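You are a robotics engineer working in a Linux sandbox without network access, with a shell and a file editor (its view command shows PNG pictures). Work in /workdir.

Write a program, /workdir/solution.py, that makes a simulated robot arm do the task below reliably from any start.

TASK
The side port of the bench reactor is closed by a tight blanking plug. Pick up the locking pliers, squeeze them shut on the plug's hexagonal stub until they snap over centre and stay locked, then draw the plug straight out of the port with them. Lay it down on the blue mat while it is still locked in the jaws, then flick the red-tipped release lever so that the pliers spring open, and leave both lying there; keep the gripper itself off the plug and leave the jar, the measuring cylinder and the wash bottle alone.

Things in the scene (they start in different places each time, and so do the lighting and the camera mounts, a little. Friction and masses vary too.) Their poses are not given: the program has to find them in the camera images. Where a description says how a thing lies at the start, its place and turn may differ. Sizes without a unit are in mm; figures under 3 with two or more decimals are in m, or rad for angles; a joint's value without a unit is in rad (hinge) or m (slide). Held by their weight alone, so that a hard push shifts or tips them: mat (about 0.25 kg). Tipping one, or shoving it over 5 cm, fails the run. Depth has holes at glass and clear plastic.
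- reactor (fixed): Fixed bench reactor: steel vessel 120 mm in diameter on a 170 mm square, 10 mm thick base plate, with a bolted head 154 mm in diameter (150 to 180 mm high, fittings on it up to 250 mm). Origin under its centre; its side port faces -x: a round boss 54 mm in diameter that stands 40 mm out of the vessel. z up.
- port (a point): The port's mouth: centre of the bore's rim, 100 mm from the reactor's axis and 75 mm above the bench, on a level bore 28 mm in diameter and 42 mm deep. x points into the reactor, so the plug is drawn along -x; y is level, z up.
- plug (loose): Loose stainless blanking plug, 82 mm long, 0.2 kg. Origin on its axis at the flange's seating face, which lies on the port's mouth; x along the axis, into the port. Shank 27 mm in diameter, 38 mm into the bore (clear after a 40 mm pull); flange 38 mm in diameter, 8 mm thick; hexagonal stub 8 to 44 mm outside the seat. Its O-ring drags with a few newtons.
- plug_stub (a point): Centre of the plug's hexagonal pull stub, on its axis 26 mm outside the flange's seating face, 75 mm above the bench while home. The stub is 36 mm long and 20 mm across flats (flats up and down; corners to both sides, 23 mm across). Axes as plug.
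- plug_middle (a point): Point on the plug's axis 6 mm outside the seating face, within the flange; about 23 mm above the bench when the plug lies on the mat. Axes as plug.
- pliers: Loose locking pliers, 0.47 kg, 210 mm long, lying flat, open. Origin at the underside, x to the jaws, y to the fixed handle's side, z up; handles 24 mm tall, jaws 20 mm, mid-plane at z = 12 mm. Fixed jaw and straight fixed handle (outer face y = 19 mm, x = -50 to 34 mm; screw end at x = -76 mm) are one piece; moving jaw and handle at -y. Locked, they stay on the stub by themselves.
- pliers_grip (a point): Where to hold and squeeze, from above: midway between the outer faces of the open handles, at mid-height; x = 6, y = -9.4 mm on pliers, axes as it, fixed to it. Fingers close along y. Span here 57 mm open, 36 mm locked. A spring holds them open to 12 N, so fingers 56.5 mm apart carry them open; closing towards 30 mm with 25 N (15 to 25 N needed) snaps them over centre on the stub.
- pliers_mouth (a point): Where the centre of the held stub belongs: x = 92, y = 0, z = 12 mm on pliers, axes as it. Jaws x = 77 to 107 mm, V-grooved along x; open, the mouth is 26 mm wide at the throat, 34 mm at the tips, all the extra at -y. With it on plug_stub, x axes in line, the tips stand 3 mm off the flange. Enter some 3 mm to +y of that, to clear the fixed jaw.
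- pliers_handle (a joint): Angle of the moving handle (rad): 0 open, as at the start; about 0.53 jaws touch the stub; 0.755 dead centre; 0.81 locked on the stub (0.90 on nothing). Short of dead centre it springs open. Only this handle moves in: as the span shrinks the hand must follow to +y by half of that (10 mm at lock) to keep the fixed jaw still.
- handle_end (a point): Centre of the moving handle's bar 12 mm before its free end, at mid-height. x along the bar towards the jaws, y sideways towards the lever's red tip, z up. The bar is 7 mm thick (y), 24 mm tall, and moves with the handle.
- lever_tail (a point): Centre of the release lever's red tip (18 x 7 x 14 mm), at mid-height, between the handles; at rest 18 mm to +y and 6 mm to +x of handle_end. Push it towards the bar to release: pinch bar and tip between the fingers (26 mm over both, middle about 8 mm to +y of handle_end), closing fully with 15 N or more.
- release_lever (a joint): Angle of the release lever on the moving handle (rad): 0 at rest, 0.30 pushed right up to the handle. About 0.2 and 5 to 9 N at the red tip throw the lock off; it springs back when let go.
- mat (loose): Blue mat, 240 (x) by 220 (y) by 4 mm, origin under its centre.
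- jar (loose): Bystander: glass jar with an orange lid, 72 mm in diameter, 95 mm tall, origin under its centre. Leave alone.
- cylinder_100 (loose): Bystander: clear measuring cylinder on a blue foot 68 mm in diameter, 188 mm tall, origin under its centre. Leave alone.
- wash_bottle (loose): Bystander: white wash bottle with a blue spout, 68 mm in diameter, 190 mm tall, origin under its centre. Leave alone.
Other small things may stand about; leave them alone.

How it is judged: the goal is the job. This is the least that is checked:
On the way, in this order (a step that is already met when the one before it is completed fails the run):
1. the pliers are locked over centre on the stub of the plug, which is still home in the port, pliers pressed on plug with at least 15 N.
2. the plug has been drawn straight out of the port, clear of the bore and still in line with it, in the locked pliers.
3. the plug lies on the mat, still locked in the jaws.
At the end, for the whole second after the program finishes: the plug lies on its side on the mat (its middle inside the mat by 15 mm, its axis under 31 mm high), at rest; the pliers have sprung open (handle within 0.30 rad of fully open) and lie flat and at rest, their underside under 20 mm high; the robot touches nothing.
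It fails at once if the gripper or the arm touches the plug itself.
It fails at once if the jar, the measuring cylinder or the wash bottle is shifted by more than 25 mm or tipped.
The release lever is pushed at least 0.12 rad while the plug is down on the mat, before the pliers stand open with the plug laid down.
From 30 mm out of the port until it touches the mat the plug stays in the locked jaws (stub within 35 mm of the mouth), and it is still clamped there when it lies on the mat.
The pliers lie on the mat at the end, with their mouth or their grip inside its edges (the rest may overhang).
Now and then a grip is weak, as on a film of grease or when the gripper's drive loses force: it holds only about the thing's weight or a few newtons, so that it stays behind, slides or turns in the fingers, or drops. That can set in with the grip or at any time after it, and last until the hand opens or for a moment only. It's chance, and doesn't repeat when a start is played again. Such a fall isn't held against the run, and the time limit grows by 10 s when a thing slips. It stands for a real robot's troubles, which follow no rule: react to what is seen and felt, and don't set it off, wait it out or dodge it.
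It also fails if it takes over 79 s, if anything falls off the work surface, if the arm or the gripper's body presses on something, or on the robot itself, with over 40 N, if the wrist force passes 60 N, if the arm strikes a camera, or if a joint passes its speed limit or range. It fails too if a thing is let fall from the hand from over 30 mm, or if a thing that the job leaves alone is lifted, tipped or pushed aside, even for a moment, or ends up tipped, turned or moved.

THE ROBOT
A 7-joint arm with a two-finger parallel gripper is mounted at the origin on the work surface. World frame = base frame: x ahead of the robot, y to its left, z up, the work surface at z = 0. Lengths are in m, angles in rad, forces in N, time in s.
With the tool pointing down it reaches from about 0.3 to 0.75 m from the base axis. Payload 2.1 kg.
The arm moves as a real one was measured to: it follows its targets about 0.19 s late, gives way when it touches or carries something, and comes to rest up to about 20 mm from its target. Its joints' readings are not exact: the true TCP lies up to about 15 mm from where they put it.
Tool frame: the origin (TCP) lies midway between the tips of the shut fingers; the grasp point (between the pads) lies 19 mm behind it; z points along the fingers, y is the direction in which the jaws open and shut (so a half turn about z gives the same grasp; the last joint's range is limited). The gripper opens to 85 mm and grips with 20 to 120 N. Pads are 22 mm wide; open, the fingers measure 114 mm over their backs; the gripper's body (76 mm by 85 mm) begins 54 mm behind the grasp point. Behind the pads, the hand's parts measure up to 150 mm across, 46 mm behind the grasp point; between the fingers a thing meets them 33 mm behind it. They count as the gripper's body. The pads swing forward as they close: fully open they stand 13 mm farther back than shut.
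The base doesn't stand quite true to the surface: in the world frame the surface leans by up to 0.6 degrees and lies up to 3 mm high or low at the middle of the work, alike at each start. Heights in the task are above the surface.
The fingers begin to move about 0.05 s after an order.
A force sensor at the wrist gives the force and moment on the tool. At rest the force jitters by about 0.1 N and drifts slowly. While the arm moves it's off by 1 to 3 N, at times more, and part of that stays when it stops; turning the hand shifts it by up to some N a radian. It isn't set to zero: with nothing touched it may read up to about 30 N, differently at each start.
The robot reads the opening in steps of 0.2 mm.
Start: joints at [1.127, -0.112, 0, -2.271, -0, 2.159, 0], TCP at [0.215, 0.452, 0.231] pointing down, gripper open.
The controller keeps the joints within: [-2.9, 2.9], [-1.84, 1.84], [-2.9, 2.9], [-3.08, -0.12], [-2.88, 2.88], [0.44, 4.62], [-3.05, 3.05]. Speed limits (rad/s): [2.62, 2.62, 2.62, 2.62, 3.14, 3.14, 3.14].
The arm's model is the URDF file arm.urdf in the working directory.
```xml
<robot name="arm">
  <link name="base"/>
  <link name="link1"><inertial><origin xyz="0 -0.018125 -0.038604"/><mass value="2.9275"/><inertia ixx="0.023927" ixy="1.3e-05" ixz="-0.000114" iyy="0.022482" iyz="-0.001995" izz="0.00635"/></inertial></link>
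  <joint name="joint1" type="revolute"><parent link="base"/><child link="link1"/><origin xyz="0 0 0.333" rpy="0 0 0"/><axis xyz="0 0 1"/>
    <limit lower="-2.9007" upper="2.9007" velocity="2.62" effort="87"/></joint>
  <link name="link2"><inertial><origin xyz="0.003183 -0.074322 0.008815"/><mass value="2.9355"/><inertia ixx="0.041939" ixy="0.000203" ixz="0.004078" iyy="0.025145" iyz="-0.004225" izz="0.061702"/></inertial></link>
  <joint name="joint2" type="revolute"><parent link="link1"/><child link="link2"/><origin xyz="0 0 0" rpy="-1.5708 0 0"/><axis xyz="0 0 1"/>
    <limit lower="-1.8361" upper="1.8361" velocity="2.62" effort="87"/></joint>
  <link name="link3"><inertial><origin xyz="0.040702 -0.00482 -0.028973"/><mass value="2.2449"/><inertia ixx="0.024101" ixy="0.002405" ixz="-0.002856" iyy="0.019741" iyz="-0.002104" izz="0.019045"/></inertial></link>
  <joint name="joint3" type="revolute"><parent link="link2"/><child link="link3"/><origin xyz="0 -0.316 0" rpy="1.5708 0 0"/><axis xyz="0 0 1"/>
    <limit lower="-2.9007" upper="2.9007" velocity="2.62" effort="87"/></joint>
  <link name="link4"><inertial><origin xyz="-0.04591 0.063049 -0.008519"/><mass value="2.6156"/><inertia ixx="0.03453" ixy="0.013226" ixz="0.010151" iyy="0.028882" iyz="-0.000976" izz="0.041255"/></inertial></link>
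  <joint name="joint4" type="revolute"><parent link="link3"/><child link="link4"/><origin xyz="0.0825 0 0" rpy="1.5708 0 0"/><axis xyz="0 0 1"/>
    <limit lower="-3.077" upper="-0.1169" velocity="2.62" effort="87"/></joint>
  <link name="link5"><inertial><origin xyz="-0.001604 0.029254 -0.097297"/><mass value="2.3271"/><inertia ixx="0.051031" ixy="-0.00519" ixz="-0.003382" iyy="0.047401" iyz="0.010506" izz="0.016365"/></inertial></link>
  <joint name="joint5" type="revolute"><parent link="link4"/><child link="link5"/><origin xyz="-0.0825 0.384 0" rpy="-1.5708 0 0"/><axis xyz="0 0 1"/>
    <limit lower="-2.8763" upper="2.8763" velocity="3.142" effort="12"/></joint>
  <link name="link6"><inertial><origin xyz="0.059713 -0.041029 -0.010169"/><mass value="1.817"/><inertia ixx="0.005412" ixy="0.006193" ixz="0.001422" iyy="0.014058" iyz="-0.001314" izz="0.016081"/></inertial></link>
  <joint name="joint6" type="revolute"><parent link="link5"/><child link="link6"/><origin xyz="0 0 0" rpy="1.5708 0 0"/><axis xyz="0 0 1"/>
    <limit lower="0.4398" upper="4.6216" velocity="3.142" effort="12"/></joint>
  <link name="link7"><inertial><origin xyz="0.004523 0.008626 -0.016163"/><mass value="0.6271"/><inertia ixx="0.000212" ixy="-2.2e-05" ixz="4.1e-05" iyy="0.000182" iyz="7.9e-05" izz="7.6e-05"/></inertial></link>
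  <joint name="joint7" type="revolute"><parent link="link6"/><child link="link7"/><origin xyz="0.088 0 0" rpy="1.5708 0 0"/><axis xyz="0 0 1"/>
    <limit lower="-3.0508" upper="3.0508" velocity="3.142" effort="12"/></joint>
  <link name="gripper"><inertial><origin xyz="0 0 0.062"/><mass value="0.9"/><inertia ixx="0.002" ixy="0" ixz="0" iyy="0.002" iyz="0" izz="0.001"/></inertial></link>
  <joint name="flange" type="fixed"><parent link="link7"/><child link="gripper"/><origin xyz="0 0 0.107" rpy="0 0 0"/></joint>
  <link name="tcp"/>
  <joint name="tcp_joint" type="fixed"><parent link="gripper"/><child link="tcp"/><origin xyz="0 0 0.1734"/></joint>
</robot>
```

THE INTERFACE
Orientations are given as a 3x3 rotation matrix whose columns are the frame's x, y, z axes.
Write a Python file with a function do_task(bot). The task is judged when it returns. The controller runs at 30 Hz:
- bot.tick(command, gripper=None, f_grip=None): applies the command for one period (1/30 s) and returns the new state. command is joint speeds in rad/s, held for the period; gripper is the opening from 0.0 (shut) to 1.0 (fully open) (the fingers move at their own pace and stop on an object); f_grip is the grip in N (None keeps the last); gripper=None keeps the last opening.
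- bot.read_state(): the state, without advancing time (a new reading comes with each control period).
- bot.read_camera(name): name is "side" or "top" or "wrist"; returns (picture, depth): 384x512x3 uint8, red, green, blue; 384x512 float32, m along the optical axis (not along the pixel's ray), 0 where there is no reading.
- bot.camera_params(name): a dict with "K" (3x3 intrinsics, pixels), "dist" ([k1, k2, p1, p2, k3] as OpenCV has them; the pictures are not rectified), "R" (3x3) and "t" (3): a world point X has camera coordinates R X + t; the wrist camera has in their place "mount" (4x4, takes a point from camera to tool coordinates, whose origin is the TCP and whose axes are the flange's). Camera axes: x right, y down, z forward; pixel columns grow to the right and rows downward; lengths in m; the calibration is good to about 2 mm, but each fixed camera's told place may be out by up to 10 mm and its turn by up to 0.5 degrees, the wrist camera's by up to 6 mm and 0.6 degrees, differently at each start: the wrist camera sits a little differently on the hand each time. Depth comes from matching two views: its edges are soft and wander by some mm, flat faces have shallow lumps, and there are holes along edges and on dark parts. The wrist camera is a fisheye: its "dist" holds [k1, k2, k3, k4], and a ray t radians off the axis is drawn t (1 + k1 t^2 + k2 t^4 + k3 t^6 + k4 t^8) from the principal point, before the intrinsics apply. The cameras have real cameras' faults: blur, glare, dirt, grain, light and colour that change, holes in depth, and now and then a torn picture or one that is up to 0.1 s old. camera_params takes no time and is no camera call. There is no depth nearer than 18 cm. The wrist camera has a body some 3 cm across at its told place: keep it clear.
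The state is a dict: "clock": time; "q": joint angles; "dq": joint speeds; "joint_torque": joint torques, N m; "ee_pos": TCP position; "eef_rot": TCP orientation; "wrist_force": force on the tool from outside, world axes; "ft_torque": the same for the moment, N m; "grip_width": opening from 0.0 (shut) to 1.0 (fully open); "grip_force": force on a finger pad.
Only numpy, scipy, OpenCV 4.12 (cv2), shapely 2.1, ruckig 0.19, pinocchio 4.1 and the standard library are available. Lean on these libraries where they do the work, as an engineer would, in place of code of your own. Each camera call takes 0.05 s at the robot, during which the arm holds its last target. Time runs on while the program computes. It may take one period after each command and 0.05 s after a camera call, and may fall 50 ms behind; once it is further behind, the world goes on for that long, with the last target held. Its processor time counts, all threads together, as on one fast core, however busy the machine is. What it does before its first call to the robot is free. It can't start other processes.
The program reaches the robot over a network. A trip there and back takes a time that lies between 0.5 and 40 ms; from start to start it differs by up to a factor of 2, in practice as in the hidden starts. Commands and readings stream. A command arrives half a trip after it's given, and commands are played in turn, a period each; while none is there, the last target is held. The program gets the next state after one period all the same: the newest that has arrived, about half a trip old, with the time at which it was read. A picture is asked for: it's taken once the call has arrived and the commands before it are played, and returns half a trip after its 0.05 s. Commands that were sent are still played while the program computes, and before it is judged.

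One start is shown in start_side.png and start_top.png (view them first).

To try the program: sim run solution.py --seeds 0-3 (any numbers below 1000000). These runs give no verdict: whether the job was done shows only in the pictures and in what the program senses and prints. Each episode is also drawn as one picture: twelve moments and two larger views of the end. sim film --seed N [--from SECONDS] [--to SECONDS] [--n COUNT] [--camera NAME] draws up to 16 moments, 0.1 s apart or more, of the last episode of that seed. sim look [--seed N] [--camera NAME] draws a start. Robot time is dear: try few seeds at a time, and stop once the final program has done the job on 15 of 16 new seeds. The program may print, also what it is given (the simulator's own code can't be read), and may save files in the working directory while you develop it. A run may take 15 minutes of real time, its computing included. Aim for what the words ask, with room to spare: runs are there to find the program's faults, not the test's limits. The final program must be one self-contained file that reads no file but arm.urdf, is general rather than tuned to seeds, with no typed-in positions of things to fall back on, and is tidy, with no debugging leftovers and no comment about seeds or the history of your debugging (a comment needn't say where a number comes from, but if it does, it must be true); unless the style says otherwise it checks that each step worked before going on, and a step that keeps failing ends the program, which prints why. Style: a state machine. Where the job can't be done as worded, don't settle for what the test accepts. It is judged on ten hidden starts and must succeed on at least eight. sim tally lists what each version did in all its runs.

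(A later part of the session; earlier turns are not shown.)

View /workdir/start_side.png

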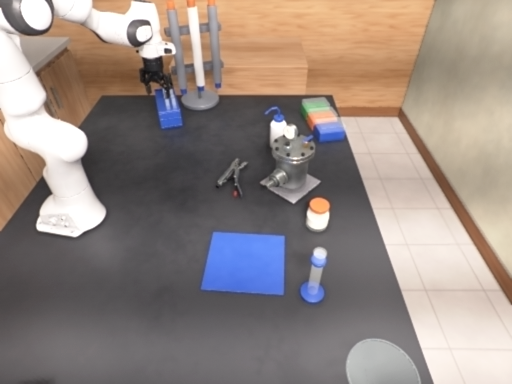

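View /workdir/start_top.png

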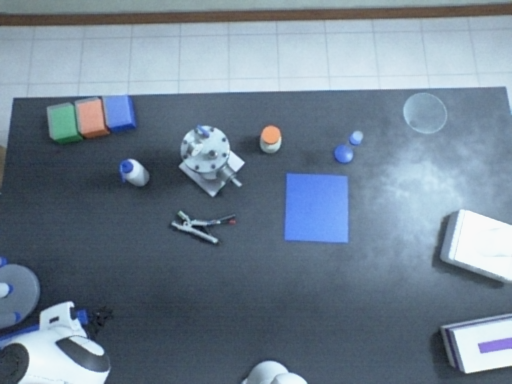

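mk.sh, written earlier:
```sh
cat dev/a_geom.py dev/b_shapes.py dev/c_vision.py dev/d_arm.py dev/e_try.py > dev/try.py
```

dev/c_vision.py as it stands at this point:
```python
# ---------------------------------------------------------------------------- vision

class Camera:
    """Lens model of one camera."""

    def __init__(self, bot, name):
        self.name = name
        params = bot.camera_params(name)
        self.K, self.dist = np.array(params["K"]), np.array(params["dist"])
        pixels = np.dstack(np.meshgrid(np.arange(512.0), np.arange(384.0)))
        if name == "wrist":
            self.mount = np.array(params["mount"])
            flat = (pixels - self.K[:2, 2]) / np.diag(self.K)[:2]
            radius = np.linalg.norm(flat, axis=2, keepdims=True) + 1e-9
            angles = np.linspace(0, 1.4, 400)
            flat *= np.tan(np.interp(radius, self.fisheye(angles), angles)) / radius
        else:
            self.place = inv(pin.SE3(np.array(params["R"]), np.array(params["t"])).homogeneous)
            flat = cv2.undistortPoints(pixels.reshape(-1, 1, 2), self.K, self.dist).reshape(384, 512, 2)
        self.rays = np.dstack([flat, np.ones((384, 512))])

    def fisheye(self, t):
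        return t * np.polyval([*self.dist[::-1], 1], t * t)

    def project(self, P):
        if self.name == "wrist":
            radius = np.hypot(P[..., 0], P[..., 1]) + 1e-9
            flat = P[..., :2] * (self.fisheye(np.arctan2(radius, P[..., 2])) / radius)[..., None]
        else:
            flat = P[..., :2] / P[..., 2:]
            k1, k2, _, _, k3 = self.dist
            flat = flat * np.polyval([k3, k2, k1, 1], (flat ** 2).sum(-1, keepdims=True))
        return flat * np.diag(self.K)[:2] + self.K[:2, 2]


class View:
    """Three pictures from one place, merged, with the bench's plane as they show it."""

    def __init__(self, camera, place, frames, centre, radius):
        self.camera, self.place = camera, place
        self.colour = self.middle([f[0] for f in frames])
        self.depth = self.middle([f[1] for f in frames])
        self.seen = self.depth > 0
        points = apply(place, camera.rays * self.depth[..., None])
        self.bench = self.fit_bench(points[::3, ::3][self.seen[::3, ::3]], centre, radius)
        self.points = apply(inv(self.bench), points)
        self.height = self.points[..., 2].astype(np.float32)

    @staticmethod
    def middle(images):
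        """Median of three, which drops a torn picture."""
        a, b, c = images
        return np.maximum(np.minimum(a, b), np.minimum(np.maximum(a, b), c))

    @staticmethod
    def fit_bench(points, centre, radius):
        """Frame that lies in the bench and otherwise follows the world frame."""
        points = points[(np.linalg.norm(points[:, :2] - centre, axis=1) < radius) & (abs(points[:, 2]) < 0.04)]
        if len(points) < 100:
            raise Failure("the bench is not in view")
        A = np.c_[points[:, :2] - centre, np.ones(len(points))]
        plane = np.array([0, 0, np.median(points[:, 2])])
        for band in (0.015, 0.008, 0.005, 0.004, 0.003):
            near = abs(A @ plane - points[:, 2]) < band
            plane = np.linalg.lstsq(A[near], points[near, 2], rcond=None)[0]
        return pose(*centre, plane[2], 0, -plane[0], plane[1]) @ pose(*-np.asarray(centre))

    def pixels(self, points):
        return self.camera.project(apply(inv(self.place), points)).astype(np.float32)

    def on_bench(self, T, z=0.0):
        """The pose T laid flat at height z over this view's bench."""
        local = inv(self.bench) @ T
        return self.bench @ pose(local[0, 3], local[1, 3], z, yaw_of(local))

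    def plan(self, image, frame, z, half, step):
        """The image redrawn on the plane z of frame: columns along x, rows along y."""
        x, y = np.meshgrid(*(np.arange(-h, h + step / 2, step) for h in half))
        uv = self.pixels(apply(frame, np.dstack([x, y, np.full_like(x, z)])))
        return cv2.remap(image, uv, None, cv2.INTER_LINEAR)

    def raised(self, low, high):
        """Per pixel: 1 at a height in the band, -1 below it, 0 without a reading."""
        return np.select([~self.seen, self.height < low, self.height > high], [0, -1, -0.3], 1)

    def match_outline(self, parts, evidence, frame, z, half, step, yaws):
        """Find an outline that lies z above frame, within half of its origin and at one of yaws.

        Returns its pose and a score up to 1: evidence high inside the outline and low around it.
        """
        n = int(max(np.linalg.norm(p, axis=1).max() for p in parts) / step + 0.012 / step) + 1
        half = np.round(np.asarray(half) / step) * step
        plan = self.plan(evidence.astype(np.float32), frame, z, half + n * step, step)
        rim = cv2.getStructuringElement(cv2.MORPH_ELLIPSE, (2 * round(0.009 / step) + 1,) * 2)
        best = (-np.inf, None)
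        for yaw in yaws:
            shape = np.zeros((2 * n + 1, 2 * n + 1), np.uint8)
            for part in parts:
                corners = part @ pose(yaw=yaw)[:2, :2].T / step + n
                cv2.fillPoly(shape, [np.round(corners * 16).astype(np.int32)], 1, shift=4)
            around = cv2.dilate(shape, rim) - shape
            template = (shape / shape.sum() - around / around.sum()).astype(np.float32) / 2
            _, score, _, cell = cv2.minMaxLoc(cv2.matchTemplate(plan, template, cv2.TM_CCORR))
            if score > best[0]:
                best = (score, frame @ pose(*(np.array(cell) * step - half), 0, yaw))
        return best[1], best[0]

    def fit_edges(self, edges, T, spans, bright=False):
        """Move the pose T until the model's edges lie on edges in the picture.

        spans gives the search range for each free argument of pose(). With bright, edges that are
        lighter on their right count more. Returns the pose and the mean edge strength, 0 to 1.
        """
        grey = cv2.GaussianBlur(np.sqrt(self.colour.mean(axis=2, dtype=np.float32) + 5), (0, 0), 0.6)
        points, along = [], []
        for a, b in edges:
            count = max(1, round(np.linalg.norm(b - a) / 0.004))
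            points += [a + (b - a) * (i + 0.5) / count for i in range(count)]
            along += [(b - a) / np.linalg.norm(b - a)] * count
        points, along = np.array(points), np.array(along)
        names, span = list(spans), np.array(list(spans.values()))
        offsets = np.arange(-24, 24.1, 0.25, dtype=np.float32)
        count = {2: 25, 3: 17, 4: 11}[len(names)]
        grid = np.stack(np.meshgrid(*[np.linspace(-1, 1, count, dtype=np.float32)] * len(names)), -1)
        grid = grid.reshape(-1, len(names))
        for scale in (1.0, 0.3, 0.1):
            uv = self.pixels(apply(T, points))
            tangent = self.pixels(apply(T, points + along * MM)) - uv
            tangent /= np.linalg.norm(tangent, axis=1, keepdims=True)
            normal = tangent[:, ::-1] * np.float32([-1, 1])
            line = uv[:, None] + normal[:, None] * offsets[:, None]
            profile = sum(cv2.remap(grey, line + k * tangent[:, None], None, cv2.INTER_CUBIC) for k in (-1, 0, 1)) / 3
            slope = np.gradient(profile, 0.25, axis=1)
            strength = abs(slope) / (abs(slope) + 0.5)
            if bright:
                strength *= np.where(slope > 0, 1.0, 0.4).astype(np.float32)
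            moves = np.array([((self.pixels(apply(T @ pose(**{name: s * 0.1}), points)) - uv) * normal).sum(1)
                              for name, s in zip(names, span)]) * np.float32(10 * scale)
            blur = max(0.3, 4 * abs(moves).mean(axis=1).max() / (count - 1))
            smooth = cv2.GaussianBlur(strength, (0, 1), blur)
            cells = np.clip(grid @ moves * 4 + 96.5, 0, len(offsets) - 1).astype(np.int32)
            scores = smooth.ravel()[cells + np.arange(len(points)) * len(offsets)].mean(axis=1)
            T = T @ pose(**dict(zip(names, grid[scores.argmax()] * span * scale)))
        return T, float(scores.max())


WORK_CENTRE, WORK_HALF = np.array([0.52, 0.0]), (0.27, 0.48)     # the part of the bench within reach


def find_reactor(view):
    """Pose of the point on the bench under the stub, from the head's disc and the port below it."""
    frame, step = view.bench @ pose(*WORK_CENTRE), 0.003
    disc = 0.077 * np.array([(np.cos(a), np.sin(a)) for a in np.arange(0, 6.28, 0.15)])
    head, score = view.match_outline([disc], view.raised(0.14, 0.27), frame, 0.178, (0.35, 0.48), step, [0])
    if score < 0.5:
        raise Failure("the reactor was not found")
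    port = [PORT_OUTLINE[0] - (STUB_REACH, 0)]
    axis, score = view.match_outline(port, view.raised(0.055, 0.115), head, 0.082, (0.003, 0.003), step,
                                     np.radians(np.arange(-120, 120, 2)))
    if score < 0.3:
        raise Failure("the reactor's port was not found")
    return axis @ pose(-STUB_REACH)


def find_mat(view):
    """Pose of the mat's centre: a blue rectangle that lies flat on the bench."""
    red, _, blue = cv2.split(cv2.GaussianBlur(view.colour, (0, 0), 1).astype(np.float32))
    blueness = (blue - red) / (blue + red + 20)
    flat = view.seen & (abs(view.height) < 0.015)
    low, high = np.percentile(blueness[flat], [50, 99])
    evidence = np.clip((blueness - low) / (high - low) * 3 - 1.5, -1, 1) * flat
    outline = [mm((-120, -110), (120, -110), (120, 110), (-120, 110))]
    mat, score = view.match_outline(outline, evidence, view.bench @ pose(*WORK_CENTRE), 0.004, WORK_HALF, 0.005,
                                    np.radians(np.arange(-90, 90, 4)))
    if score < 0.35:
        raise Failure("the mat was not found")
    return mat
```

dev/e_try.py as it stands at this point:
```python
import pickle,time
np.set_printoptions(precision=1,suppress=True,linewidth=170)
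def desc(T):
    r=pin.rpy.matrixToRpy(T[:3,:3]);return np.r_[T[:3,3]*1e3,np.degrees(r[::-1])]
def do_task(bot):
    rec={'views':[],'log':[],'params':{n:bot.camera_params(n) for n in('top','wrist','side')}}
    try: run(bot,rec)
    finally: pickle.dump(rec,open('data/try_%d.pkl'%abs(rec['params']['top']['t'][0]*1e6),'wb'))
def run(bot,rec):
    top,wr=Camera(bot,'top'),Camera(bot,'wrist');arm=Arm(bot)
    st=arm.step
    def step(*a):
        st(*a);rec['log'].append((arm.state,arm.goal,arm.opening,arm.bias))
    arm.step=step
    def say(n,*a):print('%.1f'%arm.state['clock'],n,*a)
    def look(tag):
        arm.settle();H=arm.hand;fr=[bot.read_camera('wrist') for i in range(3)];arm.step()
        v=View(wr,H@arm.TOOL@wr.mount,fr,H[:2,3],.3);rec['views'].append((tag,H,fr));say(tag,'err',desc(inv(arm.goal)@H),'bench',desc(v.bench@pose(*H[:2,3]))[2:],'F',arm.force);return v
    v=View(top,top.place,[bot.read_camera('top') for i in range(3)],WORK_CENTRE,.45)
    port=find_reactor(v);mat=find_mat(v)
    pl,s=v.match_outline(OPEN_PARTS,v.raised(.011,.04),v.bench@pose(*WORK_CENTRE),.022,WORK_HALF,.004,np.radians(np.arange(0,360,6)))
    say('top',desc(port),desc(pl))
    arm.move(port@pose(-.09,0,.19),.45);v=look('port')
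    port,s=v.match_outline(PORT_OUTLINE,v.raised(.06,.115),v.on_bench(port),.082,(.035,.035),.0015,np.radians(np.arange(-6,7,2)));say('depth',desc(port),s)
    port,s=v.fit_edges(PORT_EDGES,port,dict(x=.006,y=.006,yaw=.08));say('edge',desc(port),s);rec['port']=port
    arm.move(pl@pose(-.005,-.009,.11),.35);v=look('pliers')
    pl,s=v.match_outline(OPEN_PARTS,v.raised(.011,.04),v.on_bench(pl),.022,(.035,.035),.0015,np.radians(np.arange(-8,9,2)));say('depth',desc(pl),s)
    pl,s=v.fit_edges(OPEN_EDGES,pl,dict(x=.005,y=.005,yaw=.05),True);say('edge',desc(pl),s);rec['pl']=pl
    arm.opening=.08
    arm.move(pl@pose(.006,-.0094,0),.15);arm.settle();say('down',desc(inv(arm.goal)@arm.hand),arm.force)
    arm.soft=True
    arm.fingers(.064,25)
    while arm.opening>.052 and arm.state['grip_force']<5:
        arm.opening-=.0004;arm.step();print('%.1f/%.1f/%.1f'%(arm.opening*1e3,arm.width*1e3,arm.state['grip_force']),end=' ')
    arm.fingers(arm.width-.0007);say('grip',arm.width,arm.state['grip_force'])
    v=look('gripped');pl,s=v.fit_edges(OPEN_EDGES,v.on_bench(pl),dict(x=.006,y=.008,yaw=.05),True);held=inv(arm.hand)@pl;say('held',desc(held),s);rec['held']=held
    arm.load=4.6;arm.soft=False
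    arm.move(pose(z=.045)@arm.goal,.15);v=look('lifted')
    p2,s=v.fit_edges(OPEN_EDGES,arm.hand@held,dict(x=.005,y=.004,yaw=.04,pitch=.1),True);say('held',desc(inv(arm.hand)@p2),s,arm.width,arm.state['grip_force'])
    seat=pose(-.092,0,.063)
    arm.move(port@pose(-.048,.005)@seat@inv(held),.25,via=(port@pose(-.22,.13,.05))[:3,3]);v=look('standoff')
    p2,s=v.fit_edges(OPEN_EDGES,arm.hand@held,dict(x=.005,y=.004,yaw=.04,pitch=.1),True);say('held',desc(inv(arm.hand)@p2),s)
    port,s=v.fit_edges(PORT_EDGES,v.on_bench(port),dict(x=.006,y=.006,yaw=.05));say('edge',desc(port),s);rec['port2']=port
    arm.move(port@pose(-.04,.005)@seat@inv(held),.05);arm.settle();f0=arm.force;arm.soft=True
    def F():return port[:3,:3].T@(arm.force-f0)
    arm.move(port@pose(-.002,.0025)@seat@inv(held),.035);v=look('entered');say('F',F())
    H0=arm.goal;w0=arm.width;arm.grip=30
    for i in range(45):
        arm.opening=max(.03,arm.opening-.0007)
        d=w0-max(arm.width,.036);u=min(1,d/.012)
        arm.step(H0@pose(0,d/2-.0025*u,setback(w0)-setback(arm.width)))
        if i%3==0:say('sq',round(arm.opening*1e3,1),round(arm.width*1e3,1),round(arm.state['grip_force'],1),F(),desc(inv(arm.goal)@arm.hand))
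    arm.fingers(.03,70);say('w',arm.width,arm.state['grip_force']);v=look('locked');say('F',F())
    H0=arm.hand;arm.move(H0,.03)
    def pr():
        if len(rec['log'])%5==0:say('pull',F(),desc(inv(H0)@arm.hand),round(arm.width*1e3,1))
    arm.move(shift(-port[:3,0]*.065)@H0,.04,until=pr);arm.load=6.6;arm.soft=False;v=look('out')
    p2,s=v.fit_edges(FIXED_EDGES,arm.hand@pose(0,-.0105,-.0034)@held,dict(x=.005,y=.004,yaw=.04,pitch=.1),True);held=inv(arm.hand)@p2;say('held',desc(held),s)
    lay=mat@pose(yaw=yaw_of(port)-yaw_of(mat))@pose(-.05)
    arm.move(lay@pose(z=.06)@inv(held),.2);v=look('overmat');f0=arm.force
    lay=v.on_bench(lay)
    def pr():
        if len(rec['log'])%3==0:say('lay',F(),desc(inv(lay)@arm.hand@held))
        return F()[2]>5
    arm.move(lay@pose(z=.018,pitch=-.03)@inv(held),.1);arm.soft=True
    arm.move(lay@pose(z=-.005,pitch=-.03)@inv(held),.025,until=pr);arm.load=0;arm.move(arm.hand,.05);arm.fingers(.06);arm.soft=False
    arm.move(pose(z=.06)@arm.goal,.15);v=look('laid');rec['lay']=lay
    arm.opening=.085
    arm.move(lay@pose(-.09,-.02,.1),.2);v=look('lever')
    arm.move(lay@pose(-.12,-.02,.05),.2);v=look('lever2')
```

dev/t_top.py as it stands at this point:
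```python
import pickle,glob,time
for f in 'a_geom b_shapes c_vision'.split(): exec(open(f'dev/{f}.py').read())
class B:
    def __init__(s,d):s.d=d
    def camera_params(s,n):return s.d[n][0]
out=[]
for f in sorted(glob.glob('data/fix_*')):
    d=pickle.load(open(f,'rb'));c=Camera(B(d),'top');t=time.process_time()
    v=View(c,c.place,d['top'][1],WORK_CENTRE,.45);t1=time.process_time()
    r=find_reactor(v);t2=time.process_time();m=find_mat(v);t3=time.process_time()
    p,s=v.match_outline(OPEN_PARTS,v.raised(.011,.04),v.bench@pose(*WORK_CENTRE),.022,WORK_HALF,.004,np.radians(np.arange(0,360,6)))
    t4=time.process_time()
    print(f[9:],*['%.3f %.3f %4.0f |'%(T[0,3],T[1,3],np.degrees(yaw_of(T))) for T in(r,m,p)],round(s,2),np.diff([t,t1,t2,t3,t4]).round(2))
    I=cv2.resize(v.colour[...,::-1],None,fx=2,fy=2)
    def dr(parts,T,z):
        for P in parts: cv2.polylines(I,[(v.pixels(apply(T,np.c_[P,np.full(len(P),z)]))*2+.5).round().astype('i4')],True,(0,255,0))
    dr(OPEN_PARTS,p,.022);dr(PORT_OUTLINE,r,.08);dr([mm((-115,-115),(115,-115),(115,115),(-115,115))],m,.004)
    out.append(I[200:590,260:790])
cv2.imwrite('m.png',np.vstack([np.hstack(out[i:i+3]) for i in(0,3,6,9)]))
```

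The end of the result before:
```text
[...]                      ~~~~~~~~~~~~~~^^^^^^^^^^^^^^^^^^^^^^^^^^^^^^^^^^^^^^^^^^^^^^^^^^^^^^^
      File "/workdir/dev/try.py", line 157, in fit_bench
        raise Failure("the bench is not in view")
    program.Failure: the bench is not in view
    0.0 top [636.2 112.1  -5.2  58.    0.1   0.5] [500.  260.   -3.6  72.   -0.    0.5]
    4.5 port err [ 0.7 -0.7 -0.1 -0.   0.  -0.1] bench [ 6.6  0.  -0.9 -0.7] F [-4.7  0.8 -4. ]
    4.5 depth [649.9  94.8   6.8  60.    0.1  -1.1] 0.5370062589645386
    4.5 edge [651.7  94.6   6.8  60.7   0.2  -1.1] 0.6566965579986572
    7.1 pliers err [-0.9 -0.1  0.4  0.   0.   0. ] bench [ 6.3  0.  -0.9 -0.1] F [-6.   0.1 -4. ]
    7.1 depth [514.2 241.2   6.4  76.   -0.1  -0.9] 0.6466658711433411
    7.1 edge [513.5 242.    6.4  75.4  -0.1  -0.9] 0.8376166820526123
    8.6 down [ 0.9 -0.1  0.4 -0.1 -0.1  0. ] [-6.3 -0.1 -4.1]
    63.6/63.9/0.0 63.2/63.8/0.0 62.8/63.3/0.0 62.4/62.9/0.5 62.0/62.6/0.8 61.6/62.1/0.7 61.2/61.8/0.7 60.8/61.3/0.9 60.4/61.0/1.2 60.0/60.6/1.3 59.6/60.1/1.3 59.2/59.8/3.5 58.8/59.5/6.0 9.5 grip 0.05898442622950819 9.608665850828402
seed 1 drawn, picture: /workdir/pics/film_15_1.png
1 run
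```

```bash
cd /workdir; python3 - <<'E'
s=open('dev/c_vision.py').read()
s=s.replace("frames, centre, radius):","frames, centre, radius, bench=None):")
s=s.replace("        self.bench = self.fit_bench(points[::3, ::3][self.seen[::3, ::3]], centre, radius)\n","        if bench is None:\n            bench = self.fit_bench(points[::3, ::3][self.seen[::3, ::3]], centre, radius)\n        self.bench = bench\n")
open('dev/c_vision.py','w').write(s)
s=open('dev/e_try.py').read()
s=s.replace("def look(tag)","def look(tag,b=None)").replace("H[:2,3],.3)","H[:2,3],.3,b)").replace("look('gripped')","look('gripped',v.bench)").replace("look('lifted')","look('lifted',v.bench)")
open('dev/e_try.py','w').write(s)
E
sh dev/mk.sh; sim run dev/try.py --seeds 1
```

```text
seed 1: ran (40.19 s, 0.18 s of it while the program computed)
  peaks (forces smoothed over 0.04 s; joint_speed as a share of its limit): {'wrist_N': 7.55, 'joint_speed': 0.35}
  printed:
    0.0 top [636.2 112.1  -5.2  58.    0.1   0.5] [500.  260.   -3.6  72.   -0.    0.5]
    4.4 port err [ 0.6 -0.8 -0.2 -0.   0.  -0.1] bench [ 6.6  0.  -0.9 -0.7] F [-4.7  0.9 -4. ]
    4.4 depth [649.9  94.8   6.8  60.    0.1  -1.1] 0.5466211438179016
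    4.4 edge [651.7  94.3   6.8  60.6   0.1  -1.1] 0.6562570929527283
    7.1 pliers err [-1.  -0.2  0.4  0.1  0.1  0. ] bench [ 6.3  0.  -0.9 -0.1] F [-5.9  0.  -3.9]
    7.1 depth [514.2 241.2   6.4  76.   -0.1  -0.9] 0.6416699290275574
    7.1 edge [513.1 241.7   6.4  75.3  -0.1  -0.9] 0.8367568850517273
    8.5 down [ 0.8 -0.1  0.5 -0.2 -0.1  0. ] [-6.3 -0.2 -4.2]
    63.6/63.9/0.3 63.2/63.8/0.8 62.8/63.3/0.8 62.4/62.9/0.8 62.0/62.6/0.8 61.6/62.1/1.0 61.2/61.8/1.2 60.8/61.3/1.2 60.4/61.0/1.2 60.0/60.6/1.3 59.6/60.1/1.4 59.2/59.8/4.9 58.8/59.5/7.4 9.5 grip 0.05898442622950819 10.310707510798238
    10.8 gripped err [ 0.7 -2.2  1.5 -0.2 -0.2 -0.2] bench [ 6.6  0.  -0.9 -0.1] F [-6.5 -0.7 -0.8]
    10.8 held [-6.8 12.6 -1.4  0.6  0.2  0.2] 0.8014180660247803
    13.0 lifted err [-0.6  0.3 -0.7 -0.   0.1  0. ] bench [ 6.6  0.  -0.9 -0.1] F [-6.2 -0.2 -8.6]
    13.0 held [-6.6 13.  -1.4  0.2  0.1  0.2] 0.7471081614494324 0.0588192037470726 7.018689469150559
    16.3 standoff err [-0.3 -0.6 -0.6  0.1 -0.  -0. ] bench [ 6.9  0.  -0.8 -0.8] F [-5.2  0.6 -8.8]
    16.3 held [-6.3 13.  -1.4  0.2 -0.6  0.2] 0.719104528427124
    16.3 edge [647.4  94.1   6.1  60.5   0.3  -1.1] 0.6426340341567993
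    21.2 entered err [-1.7  1.5  1.1 -0.1 -0.   0.1] bench [ 6.8  0.  -0.9 -0.7] F [-5.   0.6 -8.9]
    21.2 F [-0.1  0.1 -0.2]
    21.2 sq 58.1 58.8 7.1 [-0.1  0.  -0.1] [-1.7  1.5  1.1 -0.1 -0.   0.1]
    21.4 sq 56.0 57.2 15.7 [-0.3 -0.2 -0.2] [-1.7  1.2  0.9 -0.1 -0.   0.1]
    21.4 sq 53.9 55.0 15.0 [-1.4 -1.3 -0.1] [-2.3 -0.2  0.8 -0.2  0.  -0. ]
    21.6 sq 51.8 52.9 10.1 [-1.4 -1.7 -0. ] [-2.9 -1.6  0.6 -0.3  0.1 -0.1]
    21.6 sq 49.7 50.7 7.3 [-1.5 -2.3  0.1] [-3.  -2.4  0.2 -0.3  0.1 -0.1]
    21.8 sq 47.6 48.7 9.5 [-2.1 -2.   0.7] [-3.  -3.  -0.1 -0.3  0.1 -0.1]
    21.9 sq 45.5 46.6 12.0 [-3.1 -1.6  1. ] [-3.3 -3.2 -0.3 -0.3  0.1 -0.1]
    21.9 sq 43.4 44.6 15.3 [-2.6 -1.7  0.5] [-3.5 -3.7 -0.1 -0.5  0.1 -0.1]
    22.1 sq 41.3 42.3 7.7 [-2.1 -2.1  0.1] [-4.1 -3.8 -0.4 -0.7  0.1 -0. ]
    22.1 sq 39.2 40.1 0.5 [-1.3 -0.5  1.8] [-3.3 -2.7 -0.1 -0.5  0.1  0. ]
    22.2 sq 37.1 38.3 16.3 [-2.4 -0.4  1.9] [-2.6 -1.7  1.6 -0.3  0.1 -0. ]
    22.4 sq 35.0 37.0 30.7 [-1.2 -2.6  0.2] [-2.6 -3.   2.6 -0.3  0.  -0.1]
    22.4 sq 32.9 37.0 31.0 [-0.4 -2.8 -0.3] [-2.6 -2.8  2.3 -0.3  0.  -0.1]
    22.6 sq 30.8 37.0 31.0 [-0.3 -3.  -0. ] [-2.6 -2.8  2.1 -0.3  0.  -0.1]
    22.6 sq 30.0 37.0 31.0 [-0.4 -2.9  0.1] [-2.6 -2.8  2.1 -0.3  0.  -0.1]
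    23.0 w 0.033870608899297425 70.93937611207366
    24.3 locked err [-2.7 -2.9  2.1 -0.3  0.  -0.1] bench [ 6.8  0.  -0.8 -0.7] F [-3.2 -1.9 -7.8]
    24.3 F [-1.3 -2.8  0.9]
    25.2 pull [ 1.3 -1.8  0.6] [-0.2 -0.3  0.1 -0.1 -0.  -0. ] 33.9
    25.4 pull [ 2.5 -1.4 -0.1] [-0.4 -0.7  0.7 -0.1 -0.  -0.1] 33.9
    25.6 pull [ 4.3 -1.  -0.7] [-0.8 -0.8  1.1 -0.2 -0.1 -0.1] 33.9
    25.7 pull [ 5.3 -1.1 -0.8] [-4.1 -0.6  0.8 -0.3 -0.2 -0.2] 33.9
    25.9 pull [ 5.6 -0.8 -0.6] [-12.6  -0.7   0.5  -0.3  -0.1  -0.1] 33.9
    26.1 pull [ 4.8 -0.7 -0.6] [-20.7  -0.8   0.5  -0.2  -0.   -0. ] 33.9
    26.2 pull [ 3.7 -1.  -1.3] [-27.2  -0.4   0.3  -0.3  -0.    0. ] 33.9
    26.4 pull [ 0.3 -0.3 -1.9] [-39.9   0.4  -1.6  -0.4   0.3   0.5] 33.9
    26.6 pull [-0.3  0.4 -2.4] [-48.6   1.2  -2.8  -0.3   0.4   0.6] 33.9
    26.7 pull [ 0.1  0.2 -1.4] [-51.8   1.5  -2.   -0.3   0.3   0.5] 33.9
    26.9 pull [ 0.2  0.6 -1.3] [-58.    1.5  -1.5  -0.2   0.3   0.5] 33.9
    27.1 pull [ 0.   0.3 -1.2] [-65.    0.9  -1.9  -0.3   0.3   0.6] 33.9
    27.2 pull [-0.1 -0.  -1.7] [-66.6   0.9  -2.   -0.3   0.3   0.6] 33.9
    28.7 out err [-0.8  1.1  0.8 -0.1  0.1  0.2] bench [ 6.9  0.  -0.8 -0.8] F [ -4.8   0.7 -10.5]
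    28.7 held [-8.   0.7 -4.8  2.6  5.2  0.2] 0.7749564051628113
    31.3 overmat err [ 0.5 -0.9  0.1 -0.   0.1 -0.2] bench [ 8.9  0.  -0.7 -1.6] F [ -4.8   0.5 -10. ]
    32.2 lay [-0.5  1.1  2.2] [-0.1 -0.2 19.2 -0.1 -1.7  0. ]
    32.3 lay [-0.4  1.2  2.2] [-0.1 -0.2 19.2 -0.1 -1.7  0. ]
    32.4 lay [-0.4  1.3  2.2] [-0.1 -0.2 19.2 -0.1 -1.7  0. ]
    32.5 lay [-0.3  1.2  2.3] [-0.1 -0.2 19.1 -0.1 -1.8  0. ]
    32.6 lay [0.2 1.1 2.7] [ 0.  -0.1 18.5 -0.1 -1.8  0. ]
    32.7 lay [0.2 1.2 3.1] [ 0.4 -0.1 17.2 -0.1 -1.8 -0. ]
    32.8 lay [0.5 1.1 3.2] [ 0.8 -0.2 14.9 -0.  -1.8 -0.1]
    35.9 laid err [ 0.2  0.7 -0.6  0.  -0.   0. ] bench [ 8.6  0.  -0.4 -1.8] F [-5.2  0.4 -3.6]
    37.4 lever err [ 0.9  0.4 -0.2 -0.2 -0.  -0. ] bench [ 8.8  0.  -0.5 -1.1] F [-5.   0.7 -4. ]
    38.8 lever2 err [ 0.  -0.9  0.3 -0.1 -0.   0. ] bench [ 8.7  0.  -0.4 -1.1] F [-5.   0.7 -4. ]
seed 1 drawn, picture: /workdir/pics/film_16_1.png
1 run
```

View /workdir/pics/film_16_1.png

```bash
cd /workdir; cat > dev/v3.py <<'E'
import pickle,glob,sys
for f in 'a_geom b_shapes c_vision d_arm'.split(): exec(open(f'dev/{f}.py').read())
rec=pickle.load(open(sys.argv[1],'rb'))
I=[]
for tag,H,fr in rec['views']:
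    im=cv2.resize(View.middle([f[0] for f in fr])[30:270,170:400,::-1],None,fx=1.7,fy=1.7,interpolation=cv2.INTER_CUBIC);cv2.putText(im,tag,(5,20),0,.7,(0,255,255));I.append(im)
while len(I)%4:I.append(I[0]*0)
cv2.imwrite('m.png',np.vstack([np.hstack(I[i:i+4]) for i in range(0,len(I),4)]))
E
ls data/try*; python3 dev/v3.py data/try_*
```

View /workdir/m.png

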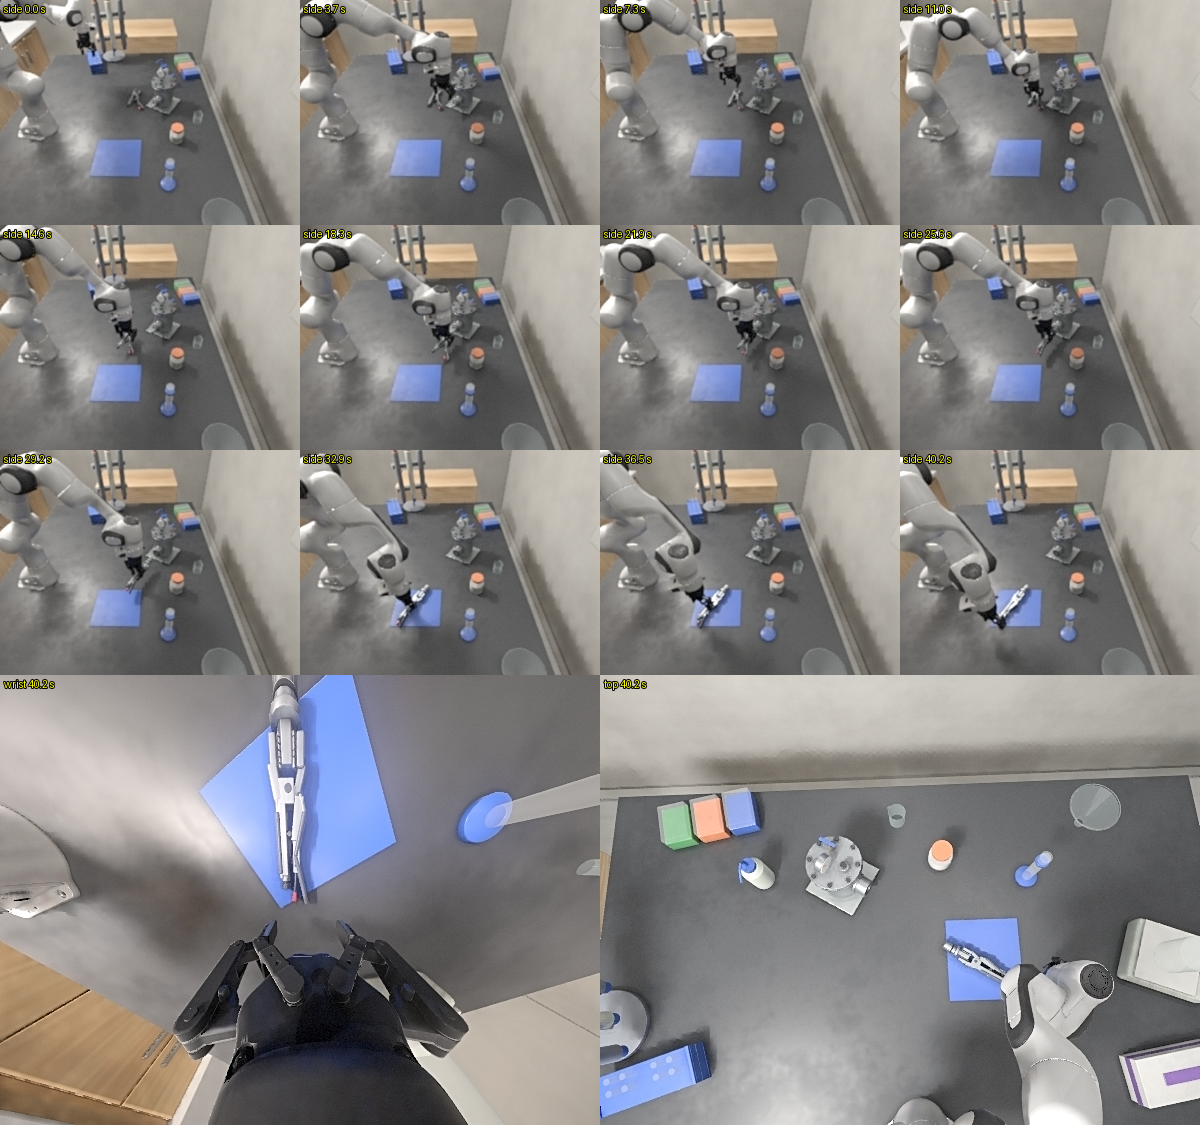

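```text
data/try_67458.pkl
```

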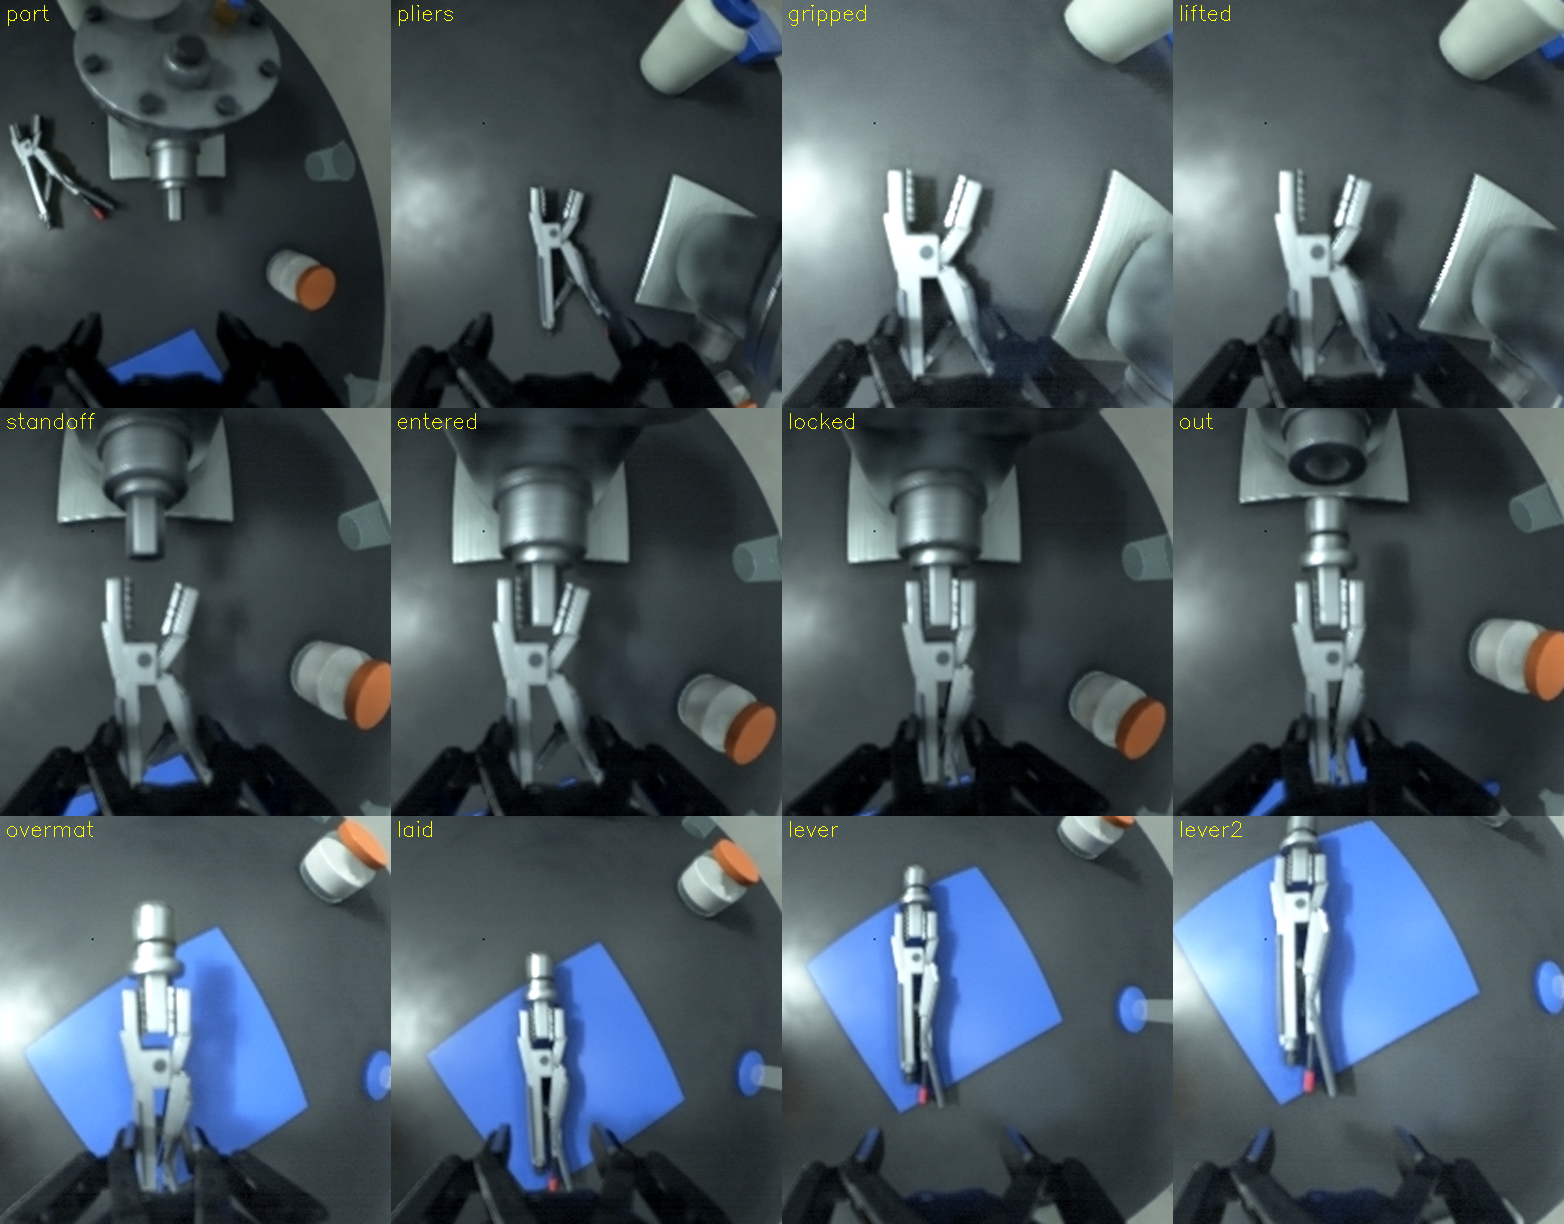

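```bash
cd /workdir; cat > dev/v4.py <<'E'
import pickle,glob,sys
for f in 'a_geom b_shapes c_vision d_arm'.split(): exec(open(f'dev/{f}.py').read())
np.set_printoptions(precision=1,suppress=True,linewidth=170)
def desc(T):
    r=pin.rpy.matrixToRpy(T[:3,:3]);return np.r_[T[:3,3]*1e3,np.degrees(r[::-1])]
rec=pickle.load(open(sys.argv[1],'rb'))
class B:
    def camera_params(s,n):return rec['params'][n]
wr=Camera(B(),'wrist');V={};Hs={}
for tag,H,fr in rec['views']:
    V[tag]=View(wr,H@Arm.TOOL@wr.mount,fr,H[:2,3],.3,V['pliers'].bench if tag in('gripped',) else None);Hs[tag]=H
for t in ['gripped','lifted','standoff','entered','locked','out','overmat']:
    T=Hs[t]@(pose(0,-.0105,-.0034) if t in('locked','out','overmat') else np.eye(4))@rec['held']
    for sp in (dict(x=.005,y=.004,yaw=.04,pitch=.1),dict(x=.005,y=.004,yaw=.04,z=.01)):
        p,s=V[t].fit_edges(FIXED_EDGES,T,sp,True);print(t,desc(inv(Hs[t])@p),round(s,3),end='   ')
    print()
out=[]
for t in ['lever','lever2']:
    v=V[t];T=v.on_bench(rec['lay'],.008)@pose(pitch=-.033)
    T,s=v.fit_edges(FIXED_EDGES,T,dict(x=.015,y=.015,yaw=.1),True);print(desc(T),s)
    I=v.plan(v.colour[...,::-1].copy(),T@pose(.02),.022,(.15,.05),.0002)[::-1].copy()
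    for g in range(-130,171,10):
        for h in range(-50,51,10): cv2.circle(I,((g+130)*5,(50-h)*5),2 if g and h else 3,(0,255,255),-1)
        cv2.putText(I,str(g),((g+130)*5-10,14),0,.45,(0,255,0))
    out.append(I)
    if t=='lever':
        h=cv2.applyColorMap(np.clip((v.height)/.05*255,0,255).astype(np.uint8),cv2.COLORMAP_JET);h[~v.seen]=0
        out.append(v.plan(h,T@pose(.02),.022,(.15,.05),.0002)[::-1])
        P=apply(inv(T)@v.bench,v.points[v.seen])
        for x in (-60,-30,0,30,55): 
            k=(abs(P[:,0]-x*MM)<.008)&(abs(P[:,1]-.011)<.003);print(x,np.median(P[k,2])*1e3 if k.any() else None)
cv2.imwrite('m.png',np.vstack(out))
E
python3 dev/v4.py data/try_*
```

View /workdir/m.png

```text
gripped [-6.  12.2 -1.4  0.7 -0.7  0.2] 0.808   gripped [-6.2 11.8  0.   1.   0.2  0.2] 0.809   
lifted [-7.  12.9 -1.4  0.5  0.9  0.2] 0.737   lifted [-6.6 12.8 -1.8  0.5  0.2  0.2] 0.737   
standoff [-5.9 12.7 -1.4  0.4 -0.7  0.2] 0.716   standoff [-6.3 12.6  0.   0.5  0.2  0.2] 0.718   
entered [-6.1 12.6 -1.4  0.5 -0.5  0.2] 0.722   entered [-6.3 12.7 -0.8  0.4  0.2  0.2] 0.725   
locked [-7.7  1.5 -4.8  1.4  3.5  0.2] 0.779   locked [ -6.6   1.2 -10.8   1.6   0.2   0.2] 0.777   
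out [-8.2  0.7 -4.8  2.4  5.   0.2] 0.776   out [-6.4  1.3 -9.8  1.8  0.2  0.2] 0.776   
overmat [-8.   0.7 -4.9  2.4  5.3  0.2] 0.652   overmat [ -6.8   1.1 -13.2   2.1   0.2   0.2] 0.657   
[ 409.7 -243.2   15.3   60.1   -1.2   -1. ] 0.8250862956047058
-60 15.813821394503977
-30 18.77054398077153
0 18.874684779868872
30 18.612090806378717
55 19.05727856689713
[ 407.8 -244.3   14.7   60.3   -1.2   -0.9] 0.7994385361671448
```

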